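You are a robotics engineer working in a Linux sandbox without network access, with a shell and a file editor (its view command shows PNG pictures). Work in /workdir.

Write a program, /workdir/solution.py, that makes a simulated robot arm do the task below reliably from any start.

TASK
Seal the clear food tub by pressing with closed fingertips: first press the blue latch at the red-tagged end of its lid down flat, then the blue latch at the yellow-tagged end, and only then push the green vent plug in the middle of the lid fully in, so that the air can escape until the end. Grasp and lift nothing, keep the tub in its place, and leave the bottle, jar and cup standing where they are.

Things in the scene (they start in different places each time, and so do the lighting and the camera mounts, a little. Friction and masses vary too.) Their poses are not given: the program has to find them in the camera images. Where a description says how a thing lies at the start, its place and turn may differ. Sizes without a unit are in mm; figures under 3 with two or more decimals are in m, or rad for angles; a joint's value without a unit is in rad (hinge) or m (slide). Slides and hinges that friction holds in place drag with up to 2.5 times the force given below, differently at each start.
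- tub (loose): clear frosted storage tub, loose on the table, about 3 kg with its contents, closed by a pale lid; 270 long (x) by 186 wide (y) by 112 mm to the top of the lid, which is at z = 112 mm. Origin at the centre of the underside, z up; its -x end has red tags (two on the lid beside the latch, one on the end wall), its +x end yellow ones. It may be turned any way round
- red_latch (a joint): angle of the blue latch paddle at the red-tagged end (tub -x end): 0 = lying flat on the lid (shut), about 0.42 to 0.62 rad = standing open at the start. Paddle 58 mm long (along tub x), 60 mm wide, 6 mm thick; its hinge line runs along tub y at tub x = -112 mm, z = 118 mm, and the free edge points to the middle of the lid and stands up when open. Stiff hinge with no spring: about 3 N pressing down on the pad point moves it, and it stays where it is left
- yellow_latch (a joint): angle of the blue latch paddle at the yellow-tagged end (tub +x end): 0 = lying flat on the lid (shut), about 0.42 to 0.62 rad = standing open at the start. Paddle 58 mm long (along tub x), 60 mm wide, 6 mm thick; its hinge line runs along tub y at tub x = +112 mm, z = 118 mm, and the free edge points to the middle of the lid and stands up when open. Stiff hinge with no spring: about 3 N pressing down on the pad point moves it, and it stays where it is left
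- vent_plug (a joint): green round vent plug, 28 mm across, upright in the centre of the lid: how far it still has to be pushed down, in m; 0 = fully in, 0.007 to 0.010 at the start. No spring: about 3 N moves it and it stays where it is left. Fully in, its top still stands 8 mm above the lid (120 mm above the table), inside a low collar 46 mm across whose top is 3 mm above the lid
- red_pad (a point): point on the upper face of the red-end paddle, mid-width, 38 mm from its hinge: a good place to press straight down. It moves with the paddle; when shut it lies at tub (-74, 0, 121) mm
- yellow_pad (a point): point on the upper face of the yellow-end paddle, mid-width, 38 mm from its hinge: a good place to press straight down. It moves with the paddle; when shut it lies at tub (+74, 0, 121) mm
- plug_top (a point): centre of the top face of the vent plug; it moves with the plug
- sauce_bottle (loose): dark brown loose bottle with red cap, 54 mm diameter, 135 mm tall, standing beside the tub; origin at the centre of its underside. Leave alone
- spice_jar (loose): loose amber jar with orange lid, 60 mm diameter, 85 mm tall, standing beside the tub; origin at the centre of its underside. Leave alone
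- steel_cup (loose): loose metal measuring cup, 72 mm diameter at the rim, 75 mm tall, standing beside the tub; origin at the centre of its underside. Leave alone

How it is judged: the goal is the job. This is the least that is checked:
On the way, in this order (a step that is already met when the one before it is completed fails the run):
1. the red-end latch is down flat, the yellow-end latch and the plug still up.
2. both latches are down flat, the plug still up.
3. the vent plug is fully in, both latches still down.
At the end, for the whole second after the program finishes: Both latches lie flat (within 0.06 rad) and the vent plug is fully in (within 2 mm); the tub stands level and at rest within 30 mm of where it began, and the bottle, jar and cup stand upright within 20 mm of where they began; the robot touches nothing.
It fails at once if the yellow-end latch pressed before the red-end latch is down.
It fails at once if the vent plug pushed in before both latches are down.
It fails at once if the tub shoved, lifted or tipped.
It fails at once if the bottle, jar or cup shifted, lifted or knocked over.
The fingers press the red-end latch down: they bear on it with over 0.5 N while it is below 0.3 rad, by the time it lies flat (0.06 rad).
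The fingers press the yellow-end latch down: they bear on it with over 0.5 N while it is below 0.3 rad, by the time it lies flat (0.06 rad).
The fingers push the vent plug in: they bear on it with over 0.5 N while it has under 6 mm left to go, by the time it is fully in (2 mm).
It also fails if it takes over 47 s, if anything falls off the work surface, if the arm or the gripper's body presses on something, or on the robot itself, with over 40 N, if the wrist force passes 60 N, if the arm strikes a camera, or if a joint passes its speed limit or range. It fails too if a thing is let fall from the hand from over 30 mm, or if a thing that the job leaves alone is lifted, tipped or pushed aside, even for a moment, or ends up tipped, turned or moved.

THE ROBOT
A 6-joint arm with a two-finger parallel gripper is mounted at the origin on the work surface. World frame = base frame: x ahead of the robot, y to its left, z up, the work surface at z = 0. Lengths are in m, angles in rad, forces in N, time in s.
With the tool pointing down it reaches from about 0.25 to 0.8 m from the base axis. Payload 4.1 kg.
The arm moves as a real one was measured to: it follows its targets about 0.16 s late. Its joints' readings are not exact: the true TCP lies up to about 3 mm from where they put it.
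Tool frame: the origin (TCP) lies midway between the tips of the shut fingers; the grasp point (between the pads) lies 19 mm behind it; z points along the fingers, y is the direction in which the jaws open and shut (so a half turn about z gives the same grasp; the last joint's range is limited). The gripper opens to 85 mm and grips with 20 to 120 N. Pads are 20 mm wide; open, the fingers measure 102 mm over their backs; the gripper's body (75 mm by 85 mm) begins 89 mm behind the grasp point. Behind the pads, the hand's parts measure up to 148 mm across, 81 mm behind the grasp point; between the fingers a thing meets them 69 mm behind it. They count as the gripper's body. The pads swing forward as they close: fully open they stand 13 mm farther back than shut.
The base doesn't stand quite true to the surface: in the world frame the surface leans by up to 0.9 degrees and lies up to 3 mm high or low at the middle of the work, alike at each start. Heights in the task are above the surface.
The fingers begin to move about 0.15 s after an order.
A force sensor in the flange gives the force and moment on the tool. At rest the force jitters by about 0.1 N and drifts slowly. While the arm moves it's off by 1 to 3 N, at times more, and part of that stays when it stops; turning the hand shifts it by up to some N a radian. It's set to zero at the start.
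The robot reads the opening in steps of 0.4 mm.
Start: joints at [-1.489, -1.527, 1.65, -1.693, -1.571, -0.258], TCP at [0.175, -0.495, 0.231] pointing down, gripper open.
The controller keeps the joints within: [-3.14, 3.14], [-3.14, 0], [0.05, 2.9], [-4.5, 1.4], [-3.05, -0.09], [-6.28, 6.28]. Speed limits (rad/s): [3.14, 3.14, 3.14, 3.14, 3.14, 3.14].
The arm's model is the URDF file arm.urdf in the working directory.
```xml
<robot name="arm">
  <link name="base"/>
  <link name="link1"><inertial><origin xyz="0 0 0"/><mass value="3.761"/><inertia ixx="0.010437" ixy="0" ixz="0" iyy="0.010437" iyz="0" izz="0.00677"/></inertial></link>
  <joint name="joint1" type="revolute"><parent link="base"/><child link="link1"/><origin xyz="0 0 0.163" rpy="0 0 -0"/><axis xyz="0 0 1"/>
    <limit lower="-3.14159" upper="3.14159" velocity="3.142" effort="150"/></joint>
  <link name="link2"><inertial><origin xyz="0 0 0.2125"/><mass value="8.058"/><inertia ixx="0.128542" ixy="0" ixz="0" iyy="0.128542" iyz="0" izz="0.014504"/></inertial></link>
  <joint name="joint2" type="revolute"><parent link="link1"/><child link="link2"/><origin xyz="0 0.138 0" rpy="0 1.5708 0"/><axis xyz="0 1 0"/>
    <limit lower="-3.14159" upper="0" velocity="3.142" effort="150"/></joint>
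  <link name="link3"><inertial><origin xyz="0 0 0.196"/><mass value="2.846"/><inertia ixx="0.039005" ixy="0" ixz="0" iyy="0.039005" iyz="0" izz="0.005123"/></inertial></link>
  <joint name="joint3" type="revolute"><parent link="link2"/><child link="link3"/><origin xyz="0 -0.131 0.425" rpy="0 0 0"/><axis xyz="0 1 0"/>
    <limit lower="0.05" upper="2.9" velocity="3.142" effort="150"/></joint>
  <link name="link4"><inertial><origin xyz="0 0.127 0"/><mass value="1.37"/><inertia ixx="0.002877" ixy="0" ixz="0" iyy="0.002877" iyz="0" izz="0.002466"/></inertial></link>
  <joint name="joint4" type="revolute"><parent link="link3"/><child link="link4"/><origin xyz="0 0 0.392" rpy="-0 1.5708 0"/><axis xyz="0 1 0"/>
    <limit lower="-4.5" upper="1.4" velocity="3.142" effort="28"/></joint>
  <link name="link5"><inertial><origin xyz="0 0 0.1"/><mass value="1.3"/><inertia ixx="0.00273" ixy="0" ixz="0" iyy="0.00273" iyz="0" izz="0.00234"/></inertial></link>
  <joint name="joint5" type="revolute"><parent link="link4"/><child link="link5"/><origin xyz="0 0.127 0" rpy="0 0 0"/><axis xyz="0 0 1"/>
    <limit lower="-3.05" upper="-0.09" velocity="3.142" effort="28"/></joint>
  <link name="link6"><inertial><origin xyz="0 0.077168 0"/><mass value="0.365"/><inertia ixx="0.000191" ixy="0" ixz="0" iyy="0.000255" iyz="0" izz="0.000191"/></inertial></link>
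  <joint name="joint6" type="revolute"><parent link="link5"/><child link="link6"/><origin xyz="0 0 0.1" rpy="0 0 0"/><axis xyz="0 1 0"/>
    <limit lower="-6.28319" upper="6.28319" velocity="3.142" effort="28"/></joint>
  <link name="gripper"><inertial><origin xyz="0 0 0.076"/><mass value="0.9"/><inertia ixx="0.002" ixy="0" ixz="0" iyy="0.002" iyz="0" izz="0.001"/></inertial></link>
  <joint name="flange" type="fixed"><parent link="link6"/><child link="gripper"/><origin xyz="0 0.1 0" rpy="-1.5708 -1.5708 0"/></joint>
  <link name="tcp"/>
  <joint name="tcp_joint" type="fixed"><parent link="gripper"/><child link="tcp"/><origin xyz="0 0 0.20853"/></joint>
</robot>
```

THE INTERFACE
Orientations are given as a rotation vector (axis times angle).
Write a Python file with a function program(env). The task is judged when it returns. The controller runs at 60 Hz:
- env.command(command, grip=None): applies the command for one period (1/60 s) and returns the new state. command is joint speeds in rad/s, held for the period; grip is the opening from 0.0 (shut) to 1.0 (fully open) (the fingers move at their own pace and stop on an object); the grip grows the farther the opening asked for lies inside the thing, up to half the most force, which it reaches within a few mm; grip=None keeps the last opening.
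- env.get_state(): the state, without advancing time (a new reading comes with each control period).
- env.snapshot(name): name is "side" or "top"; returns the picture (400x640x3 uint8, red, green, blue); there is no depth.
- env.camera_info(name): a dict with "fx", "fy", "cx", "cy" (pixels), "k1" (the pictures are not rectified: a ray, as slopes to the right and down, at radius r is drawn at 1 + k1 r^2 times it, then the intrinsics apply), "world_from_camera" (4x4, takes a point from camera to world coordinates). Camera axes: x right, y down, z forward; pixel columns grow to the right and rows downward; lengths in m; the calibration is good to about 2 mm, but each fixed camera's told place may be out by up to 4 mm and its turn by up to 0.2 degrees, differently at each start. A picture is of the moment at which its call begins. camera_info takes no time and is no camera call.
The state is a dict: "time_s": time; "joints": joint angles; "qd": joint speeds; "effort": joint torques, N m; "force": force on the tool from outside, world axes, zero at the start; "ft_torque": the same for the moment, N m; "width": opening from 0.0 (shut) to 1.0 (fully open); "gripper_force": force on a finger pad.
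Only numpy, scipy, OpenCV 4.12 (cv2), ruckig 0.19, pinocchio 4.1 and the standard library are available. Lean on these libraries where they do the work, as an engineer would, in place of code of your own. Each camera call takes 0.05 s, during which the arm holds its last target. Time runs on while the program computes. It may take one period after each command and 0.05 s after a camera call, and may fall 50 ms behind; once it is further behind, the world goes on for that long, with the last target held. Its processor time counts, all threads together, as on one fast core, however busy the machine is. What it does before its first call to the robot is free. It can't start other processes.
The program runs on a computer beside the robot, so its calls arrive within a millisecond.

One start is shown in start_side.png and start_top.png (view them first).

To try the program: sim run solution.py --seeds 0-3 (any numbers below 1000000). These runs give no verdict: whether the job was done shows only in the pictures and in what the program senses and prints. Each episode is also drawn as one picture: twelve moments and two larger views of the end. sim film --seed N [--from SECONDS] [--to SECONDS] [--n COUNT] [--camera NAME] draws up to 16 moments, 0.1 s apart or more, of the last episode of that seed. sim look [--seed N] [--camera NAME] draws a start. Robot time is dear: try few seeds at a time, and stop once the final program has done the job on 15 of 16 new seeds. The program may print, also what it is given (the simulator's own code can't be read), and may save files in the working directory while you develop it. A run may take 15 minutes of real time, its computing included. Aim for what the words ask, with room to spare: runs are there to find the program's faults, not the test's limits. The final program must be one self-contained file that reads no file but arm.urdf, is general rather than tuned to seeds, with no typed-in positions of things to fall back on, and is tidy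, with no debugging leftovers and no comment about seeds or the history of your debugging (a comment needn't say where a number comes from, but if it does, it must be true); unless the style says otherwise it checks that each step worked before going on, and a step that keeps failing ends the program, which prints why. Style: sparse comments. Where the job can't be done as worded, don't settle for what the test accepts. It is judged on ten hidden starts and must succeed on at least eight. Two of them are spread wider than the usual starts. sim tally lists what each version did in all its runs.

View /workdir/start_side.png

View /workdir/start_top.png

```bash
cd /workdir; ls -la; sim --help; sim run --help; sim look --help; nproc; which python python3
```

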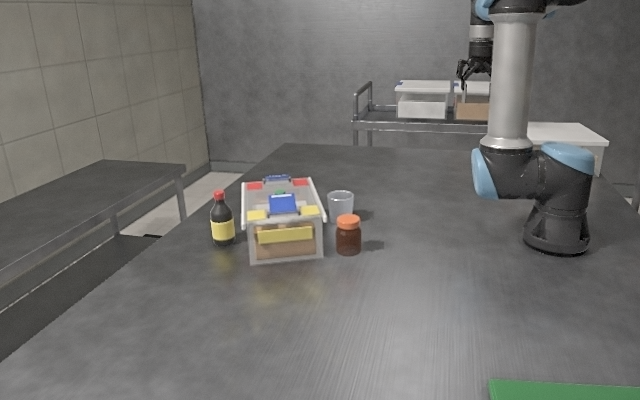

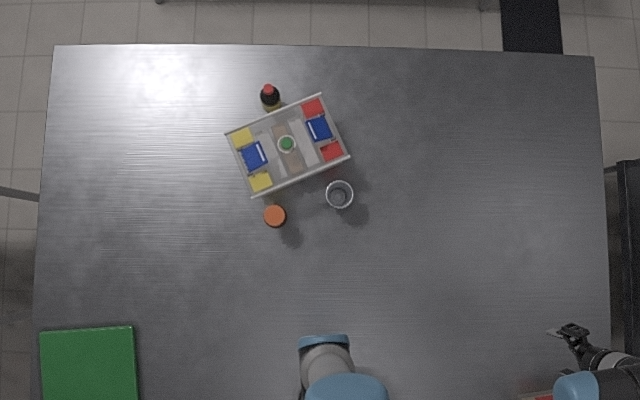

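```text
total 648
drwxr-xr-x  3 agent agent   4096 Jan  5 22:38 .
drwxr-xr-x 23 root  root    4096 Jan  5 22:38 ..
-rw-r--r--  1 agent agent   2854 Jan  1  1970 arm.urdf
drwxr-xr-x  2 agent agent   4096 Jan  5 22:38 pics
-rw-r--r--  1 agent agent 305021 Jan  1  1970 start_side.png
-rw-r--r--  1 agent agent 337011 Jan  1  1970 start_top.png
usage: sim [-h] {run,look,film,tally} ...

positional arguments:
  {run,look,film,tally}

options:
  -h, --help            show this help message and exit
usage: sim run [-h] [--seeds SEEDS] [--film] program

positional arguments:
  program

options:
  -h, --help     show this help message and exit
  --seeds SEEDS
  --film
usage: sim look [-h] [--seed SEED] [--camera CAMERA]

options:
  -h, --help       show this help message and exit
  --seed SEED
  --camera CAMERA
4
/bin/python
/bin/python3
```

```bash
cd /workdir; mkdir -p data; cat > grab.py <<'E'
import numpy as np, pickle, hashlib
def program(env):
    d={n:(env.snapshot(n),env.camera_info(n)) for n in("top","side")}
    d['top2']=env.snapshot('top')
    h=hashlib.md5(np.array(d['top'][1]['world_from_camera']).tobytes()).hexdigest()[:6]
    pickle.dump(d,open(f'data/{h}.pkl','wb'))
    print(h,d['top'][1],d['side'][1],env.get_state())
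E
sim run grab.py --seeds 0-7; ls data pics; sim tally
```

```text
seed 0: ran (1.45 s)
  peaks (forces smoothed over 0.04 s; joint_speed as a share of its limit): {'wrist_N': 0.02, 'joint_speed': 0.0}
  printed:
    26be33 {'fx': 460.57651749089695, 'fy': 460.57651749089695, 'cx': 320.6204956717067, 'cy': 191.93024079278362, 'k1': -0.09226089953896964, 'world_from_camera': array([[ 1.24251273e-02, -9.88273918e-01,  1.52185018e-01,
             3.78900615e-01],
           [-9.99922803e-01, -1.22892077e-02,  1.83371963e-03,
             2.89532403e-02],
           [ 5.80160154e-05, -1.52196054e-01, -9.88350321e-01,
             1.24542268e+00],
           [ 0.00000000e+00,  0.00000000e+00,  0.00000000e+00,
             1.00000000e+00]])} {'fx': 451.0196683026457, 'fy': 451.0196683026457, 'cx': 326.9190011975727, 'cy': 189.02886722283083, 'k1': -0.06925755456879729, 'world_from_camera': array([[-0.96384805, -0.07677118,  0.25515312,  0.2638112 ],
           [-0.26571455,  0.34815692, -0.89898973,  1.07164277],
           [-0.01981682, -0.9342874 , -0.35596959,  0.51513805],
           [ 0.        ,  0.        ,  0.        ,  1.        ]])} {'time_s': 0.15, 'joints': array([-1.489104, -1.527096,  1.649604, -1.6932  , -1.5708  , -0.258096]), 'qd': array([-5.04286161e-04, -1.13059171e-05, -3.73667758e-04, -2.45440874e-04,
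            8.76639321e-04, -2.80607227e-04]), 'effort': array([-2.71667589e-01, -2.47875472e+01, -2.29764178e+01, -2.49572404e+00,
           -4.03763853e-02, -2.36345861e-02]), 'force': array([-0.01594461,  0.08264274, -0.0877699 ]), 'ft_torque': array([ 0.00985272, -0.0036454 , -0.00307211]), 'gripper_force': 0.0, 'width': 1.0001170960187353}
seed 1: ran (1.45 s)
  peaks (forces smoothed over 0.04 s; joint_speed as a share of its limit): {'wrist_N': 0.02, 'joint_speed': 0.0}
  printed:
    1de4c3 {'fx': 460.57651749089695, 'fy': 460.57651749089695, 'cx': 320.6204956717067, 'cy': 191.93024079278362, 'k1': -0.09226089953896964, 'world_from_camera': array([[ 0.0137463 , -0.98759506,  0.15641942,  0.38096482],
           [-0.99953218, -0.01784642, -0.02483815,  0.04888005],
           [ 0.02732156, -0.15600481, -0.98737836,  1.22893268],
           [ 0.        ,  0.        ,  0.        ,  1.        ]])} {'fx': 451.0196683026457, 'fy': 451.0196683026457, 'cx': 326.9190011975727, 'cy': 189.02886722283083, 'k1': -0.06925755456879729, 'world_from_camera': array([[-0.97078608, -0.06761855,  0.23022189,  0.28029383],
           [-0.23933794,  0.34117839, -0.90901851,  1.06928701],
           [-0.01708022, -0.93756335, -0.34739491,  0.51094971],
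           [ 0.        ,  0.        ,  0.        ,  1.        ]])} {'time_s': 0.15, 'joints': array([-1.489104, -1.527096,  1.649604, -1.6932  , -1.570812, -0.258096]), 'qd': array([-9.21319113e-04, -9.08271493e-05, -1.21875443e-05, -7.88679070e-04,
            3.46316663e-04,  1.56996345e-04]), 'effort': array([-3.69813104e-01, -2.48383846e+01, -2.29208022e+01, -2.49290280e+00,
           -2.05960011e-02,  4.37713368e-02]), 'force': array([ 0.07648323, -0.01540137, -0.01633993]), 'ft_torque': array([-0.00108217,  0.00291158, -0.00325491]), 'gripper_force': 0.0, 'width': 1.0001170960187353}
seed 2: ran (1.45 s)
  peaks (forces smoothed over 0.04 s; joint_speed as a share of its limit): {'wrist_N': 0.02, 'joint_speed': 0.0}
  printed:
    5ee9b9 {'fx': 460.57651749089695, 'fy': 460.57651749089695, 'cx': 320.6204956717067, 'cy': 191.93024079278362, 'k1': -0.09226089953896964, 'world_from_camera': array([[ 0.00307487, -0.98877588,  0.14937468,  0.37704477],
           [-0.99952936,  0.00152031,  0.0306389 ,  0.0211782 ],
           [-0.0305221 , -0.14939859, -0.98830585,  1.22787957],
           [ 0.        ,  0.        ,  0.        ,  1.        ]])} {'fx': 451.0196683026457, 'fy': 451.0196683026457, 'cx': 326.9190011975727, 'cy': 189.02886722283083, 'k1': -0.06925755456879729, 'world_from_camera': array([[-0.96296959, -0.09635091,  0.25180561,  0.26463244],
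           [-0.26957898,  0.32992714, -0.90469622,  1.07896228],
           [ 0.0040908 , -0.93907645, -0.34368399,  0.51850326],
           [ 0.        ,  0.        ,  0.        ,  1.        ]])} {'time_s': 0.15, 'joints': array([-1.489104, -1.527096,  1.649604, -1.6932  , -1.5708  , -0.258096]), 'qd': array([-0.0009923 ,  0.00010154,  0.00039659, -0.00036512,  0.00110213,
           -0.00024591]), 'effort': array([ -0.36250559, -24.87482626, -22.95558437,  -2.5298515 ,
            -0.04626618,  -0.04914022]), 'force': array([-0.06280932, -0.00434442,  0.01251232]), 'ft_torque': array([ 0.00269995,  0.00131165, -0.00470945]), 'gripper_force': 0.0, 'width': 1.0001170960187353}
seed 3: ran (1.45 s)
  peaks (forces smoothed over 0.04 s; joint_speed as a share of its limit): {'wrist_N': 0.02, 'joint_speed': 0.0}
  printed:
    daff67 {'fx': 460.57651749089695, 'fy': 460.57651749089695, 'cx': 320.6204956717067, 'cy': 191.93024079278362, 'k1': -0.09226089953896964, 'world_from_camera': array([[ 0.01488988, -0.99364009,  0.11161394,  0.40571318],
           [-0.99987131, -0.01412999,  0.00759614,  0.01752672],
           [-0.00597072, -0.11171269, -0.99372261,  1.26161479],
           [ 0.        ,  0.        ,  0.        ,  1.        ]])} {'fx': 451.0196683026457, 'fy': 451.0196683026457, 'cx': 326.9190011975727, 'cy': 189.02886722283083, 'k1': -0.06925755456879729, 'world_from_camera': array([[-0.96791627, -0.08957333,  0.23476522,  0.28138528],
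           [-0.25126821,  0.3507688 , -0.9021228 ,  1.08023589],
           [-0.00154217, -0.93216837, -0.36202175,  0.50723909],
           [ 0.        ,  0.        ,  0.        ,  1.        ]])} {'time_s': 0.15, 'joints': array([-1.489104, -1.527096,  1.649604, -1.6932  , -1.5708  , -0.258108]), 'qd': array([-0.00096605,  0.00047653,  0.0002842 , -0.00031736,  0.0012797 ,
           -0.00045268]), 'effort': array([-3.63382779e-01, -2.48515104e+01, -2.29464066e+01, -2.54905171e+00,
           -2.49831232e-02,  1.56724820e-02]), 'force': array([ 0.02103477, -0.05491223, -0.12249612]), 'ft_torque': array([-0.00153307, -0.00983261,  0.00257864]), 'gripper_force': 0.0, 'width': 1.0001170960187353}
seed 4: ran (1.45 s)
  peaks (forces smoothed over 0.04 s; joint_speed as a share of its limit): {'wrist_N': 0.02, 'joint_speed': 0.0}
  printed:
    29c7e4 {'fx': 460.57651749089695, 'fy': 460.57651749089695, 'cx': 320.6204956717067, 'cy': 191.93024079278362, 'k1': -0.09226089953896964, 'world_from_camera': array([[-2.57688009e-02, -9.88110860e-01,  1.51568131e-01,
             3.96897558e-01],
           [-9.99658522e-01,  2.61284023e-02,  3.81060283e-04,
             1.99862239e-02],
           [-4.33676289e-03, -1.51506554e-01, -9.88446739e-01,
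             1.25380730e+00],
           [ 0.00000000e+00,  0.00000000e+00,  0.00000000e+00,
             1.00000000e+00]])} {'fx': 451.0196683026457, 'fy': 451.0196683026457, 'cx': 326.9190011975727, 'cy': 189.02886722283083, 'k1': -0.06925755456879729, 'world_from_camera': array([[-0.96028673, -0.07378736,  0.26908144,  0.256953  ],
           [-0.27759532,  0.34982606, -0.89474162,  1.08145841],
           [-0.02811108, -0.93390425, -0.35641635,  0.50867613],
           [ 0.        ,  0.        ,  0.        ,  1.        ]])} {'time_s': 0.15, 'joints': array([-1.489092, -1.527096,  1.649604, -1.6932  , -1.5708  , -0.258096]), 'qd': array([-1.11778342e-04,  2.75855311e-04,  7.34265534e-04, -6.10038891e-04,
            9.93824547e-04,  1.65836077e-05]), 'effort': array([-3.12809792e-01, -2.48270731e+01, -2.29150287e+01, -2.48235714e+00,
           -2.41022741e-02,  1.73602624e-02]), 'force': array([ 0.08935267, -0.02815897,  0.10189209]), 'ft_torque': array([ 0.00455504, -0.00054745,  0.00308536]), 'gripper_force': 0.0, 'width': 1.0001170960187353}
seed 5: ran (1.45 s)
  peaks (forces smoothed over 0.04 s; joint_speed as a share of its limit): {'wrist_N': 0.02, 'joint_speed': 0.0}
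  printed:
    cf1307 {'fx': 460.57651749089695, 'fy': 460.57651749089695, 'cx': 320.6204956717067, 'cy': 191.93024079278362, 'k1': -0.09226089953896964, 'world_from_camera': array([[-0.00562471, -0.98981176,  0.14227102,  0.38332097],
           [-0.99996996,  0.00480867, -0.00607901,  0.02857427],
           [ 0.00533294, -0.14230094, -0.98980907,  1.2607178 ],
           [ 0.        ,  0.        ,  0.        ,  1.        ]])} {'fx': 451.0196683026457, 'fy': 451.0196683026457, 'cx': 326.9190011975727, 'cy': 189.02886722283083, 'k1': -0.06925755456879729, 'world_from_camera': array([[-0.96959387, -0.05984878,  0.23728856,  0.27110068],
           [-0.24278329,  0.35698628, -0.90200725,  1.06903188],
           [-0.03072473, -0.93219039, -0.36066199,  0.52799985],
           [ 0.        ,  0.        ,  0.        ,  1.        ]])} {'time_s': 0.15, 'joints': array([-1.489104, -1.527096,  1.649604, -1.6932  , -1.5708  , -0.258108]), 'qd': array([-4.66040619e-04,  6.07111700e-05,  5.41437762e-05,  1.51682662e-04,
            1.34466929e-03, -3.01149564e-04]), 'effort': array([-3.35248189e-01, -2.48517831e+01, -2.29395927e+01, -2.52735911e+00,
           -5.28793666e-02,  5.59208496e-03]), 'force': array([-0.12497236, -0.16577253,  0.07817002]), 'ft_torque': array([-0.00492276, -0.00567842, -0.00393667]), 'gripper_force': 0.0, 'width': 1.0001170960187353}
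seed 6: ran (1.45 s)
  peaks (forces smoothed over 0.04 s; joint_speed as a share of its limit): {'wrist_N': 0.02, 'joint_speed': 0.0}
  printed:
    9d8a48 {'fx': 460.57651749089695, 'fy': 460.57651749089695, 'cx': 320.6204956717067, 'cy': 191.93024079278362, 'k1': -0.09226089953896964, 'world_from_camera': array([[ 0.01738689, -0.98528719,  0.17002016,  0.37650235],
           [-0.99976985, -0.01926969, -0.00942997,  0.03298672],
           [ 0.01256747, -0.16981707, -0.98539546,  1.22590837],
           [ 0.        ,  0.        ,  0.        ,  1.        ]])} {'fx': 451.0196683026457, 'fy': 451.0196683026457, 'cx': 326.9190011975727, 'cy': 189.02886722283083, 'k1': -0.06925755456879729, 'world_from_camera': array([[-0.96437335, -0.07743278,  0.2529589 ,  0.26637111],
           [-0.26401028,  0.34246715, -0.90167334,  1.09349328],
           [-0.01681104, -0.93633349, -0.35070925,  0.50015781],
           [ 0.        ,  0.        ,  0.        ,  1.        ]])} {'time_s': 0.15, 'joints': array([-1.489104, -1.527096,  1.649592, -1.6932  , -1.5708  , -0.258096]), 'qd': array([-9.72049016e-04,  5.44519892e-04, -3.42305031e-04, -8.74802633e-05,
            5.34680725e-04, -1.53351083e-04]), 'effort': array([-3.22186162e-01, -2.48955706e+01, -2.29416989e+01, -2.50712324e+00,
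           -4.69411169e-02, -6.93890580e-03]), 'force': array([ 0.09143308,  0.01738043, -0.14144217]), 'ft_torque': array([-0.00447076, -0.00191078,  0.00208767]), 'gripper_force': 0.0, 'width': 1.0001170960187353}
seed 7: ran (1.45 s)
  peaks (forces smoothed over 0.04 s; joint_speed as a share of its limit): {'wrist_N': 0.02, 'joint_speed': 0.0}
  printed:
    ae1214 {'fx': 460.57651749089695, 'fy': 460.57651749089695, 'cx': 320.6204956717067, 'cy': 191.93024079278362, 'k1': -0.09226089953896964, 'world_from_camera': array([[ 0.02887079, -0.985502  ,  0.16718938,  0.36622017],
           [-0.99950565, -0.02637912,  0.01710539,  0.02913841],
           [-0.01244709, -0.16760058, -0.9857764 ,  1.23667657],
           [ 0.        ,  0.        ,  0.        ,  1.        ]])} {'fx': 451.0196683026457, 'fy': 451.0196683026457, 'cx': 326.9190011975727, 'cy': 189.02886722283083, 'k1': -0.06925755456879729, 'world_from_camera': array([[-0.96512645, -0.05728081,  0.2554405 ,  0.25704422],
           [-0.25856494,  0.36113617, -0.89594913,  1.06460444],
           [-0.04092811, -0.93075216, -0.36335288,  0.5076607 ],
           [ 0.        ,  0.        ,  0.        ,  1.        ]])} {'time_s': 0.15, 'joints': array([-1.489092, -1.527096,  1.649604, -1.6932  , -1.5708  , -0.258096]), 'qd': array([-6.24936490e-05,  4.43407881e-04,  1.69309143e-04, -2.91693837e-04,
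            6.22283951e-04,  1.70756468e-04]), 'effort': array([ -0.33617014, -24.87995253, -22.93253414,  -2.50031667,
            -0.03002985,  -0.04352087]), 'force': array([-0.07467215, -0.04506934, -0.18845334]), 'ft_torque': array([ 0.0032034 , -0.00295573,  0.01352532]), 'gripper_force': 0.0, 'width': 1.0001170960187353}
8 run
data:
1de4c3.pkl
26be33.pkl
29c7e4.pkl
5ee9b9.pkl
9d8a48.pkl
ae1214.pkl
cf1307.pkl
daff67.pkl

pics:
version 1, grab.py: 8 runs, on seeds 0-7; peak wrist force 0 N, highest fall 0 mm, largest shift of a thing to be left alone 0 mm
The program as it stands hasn't run.
```

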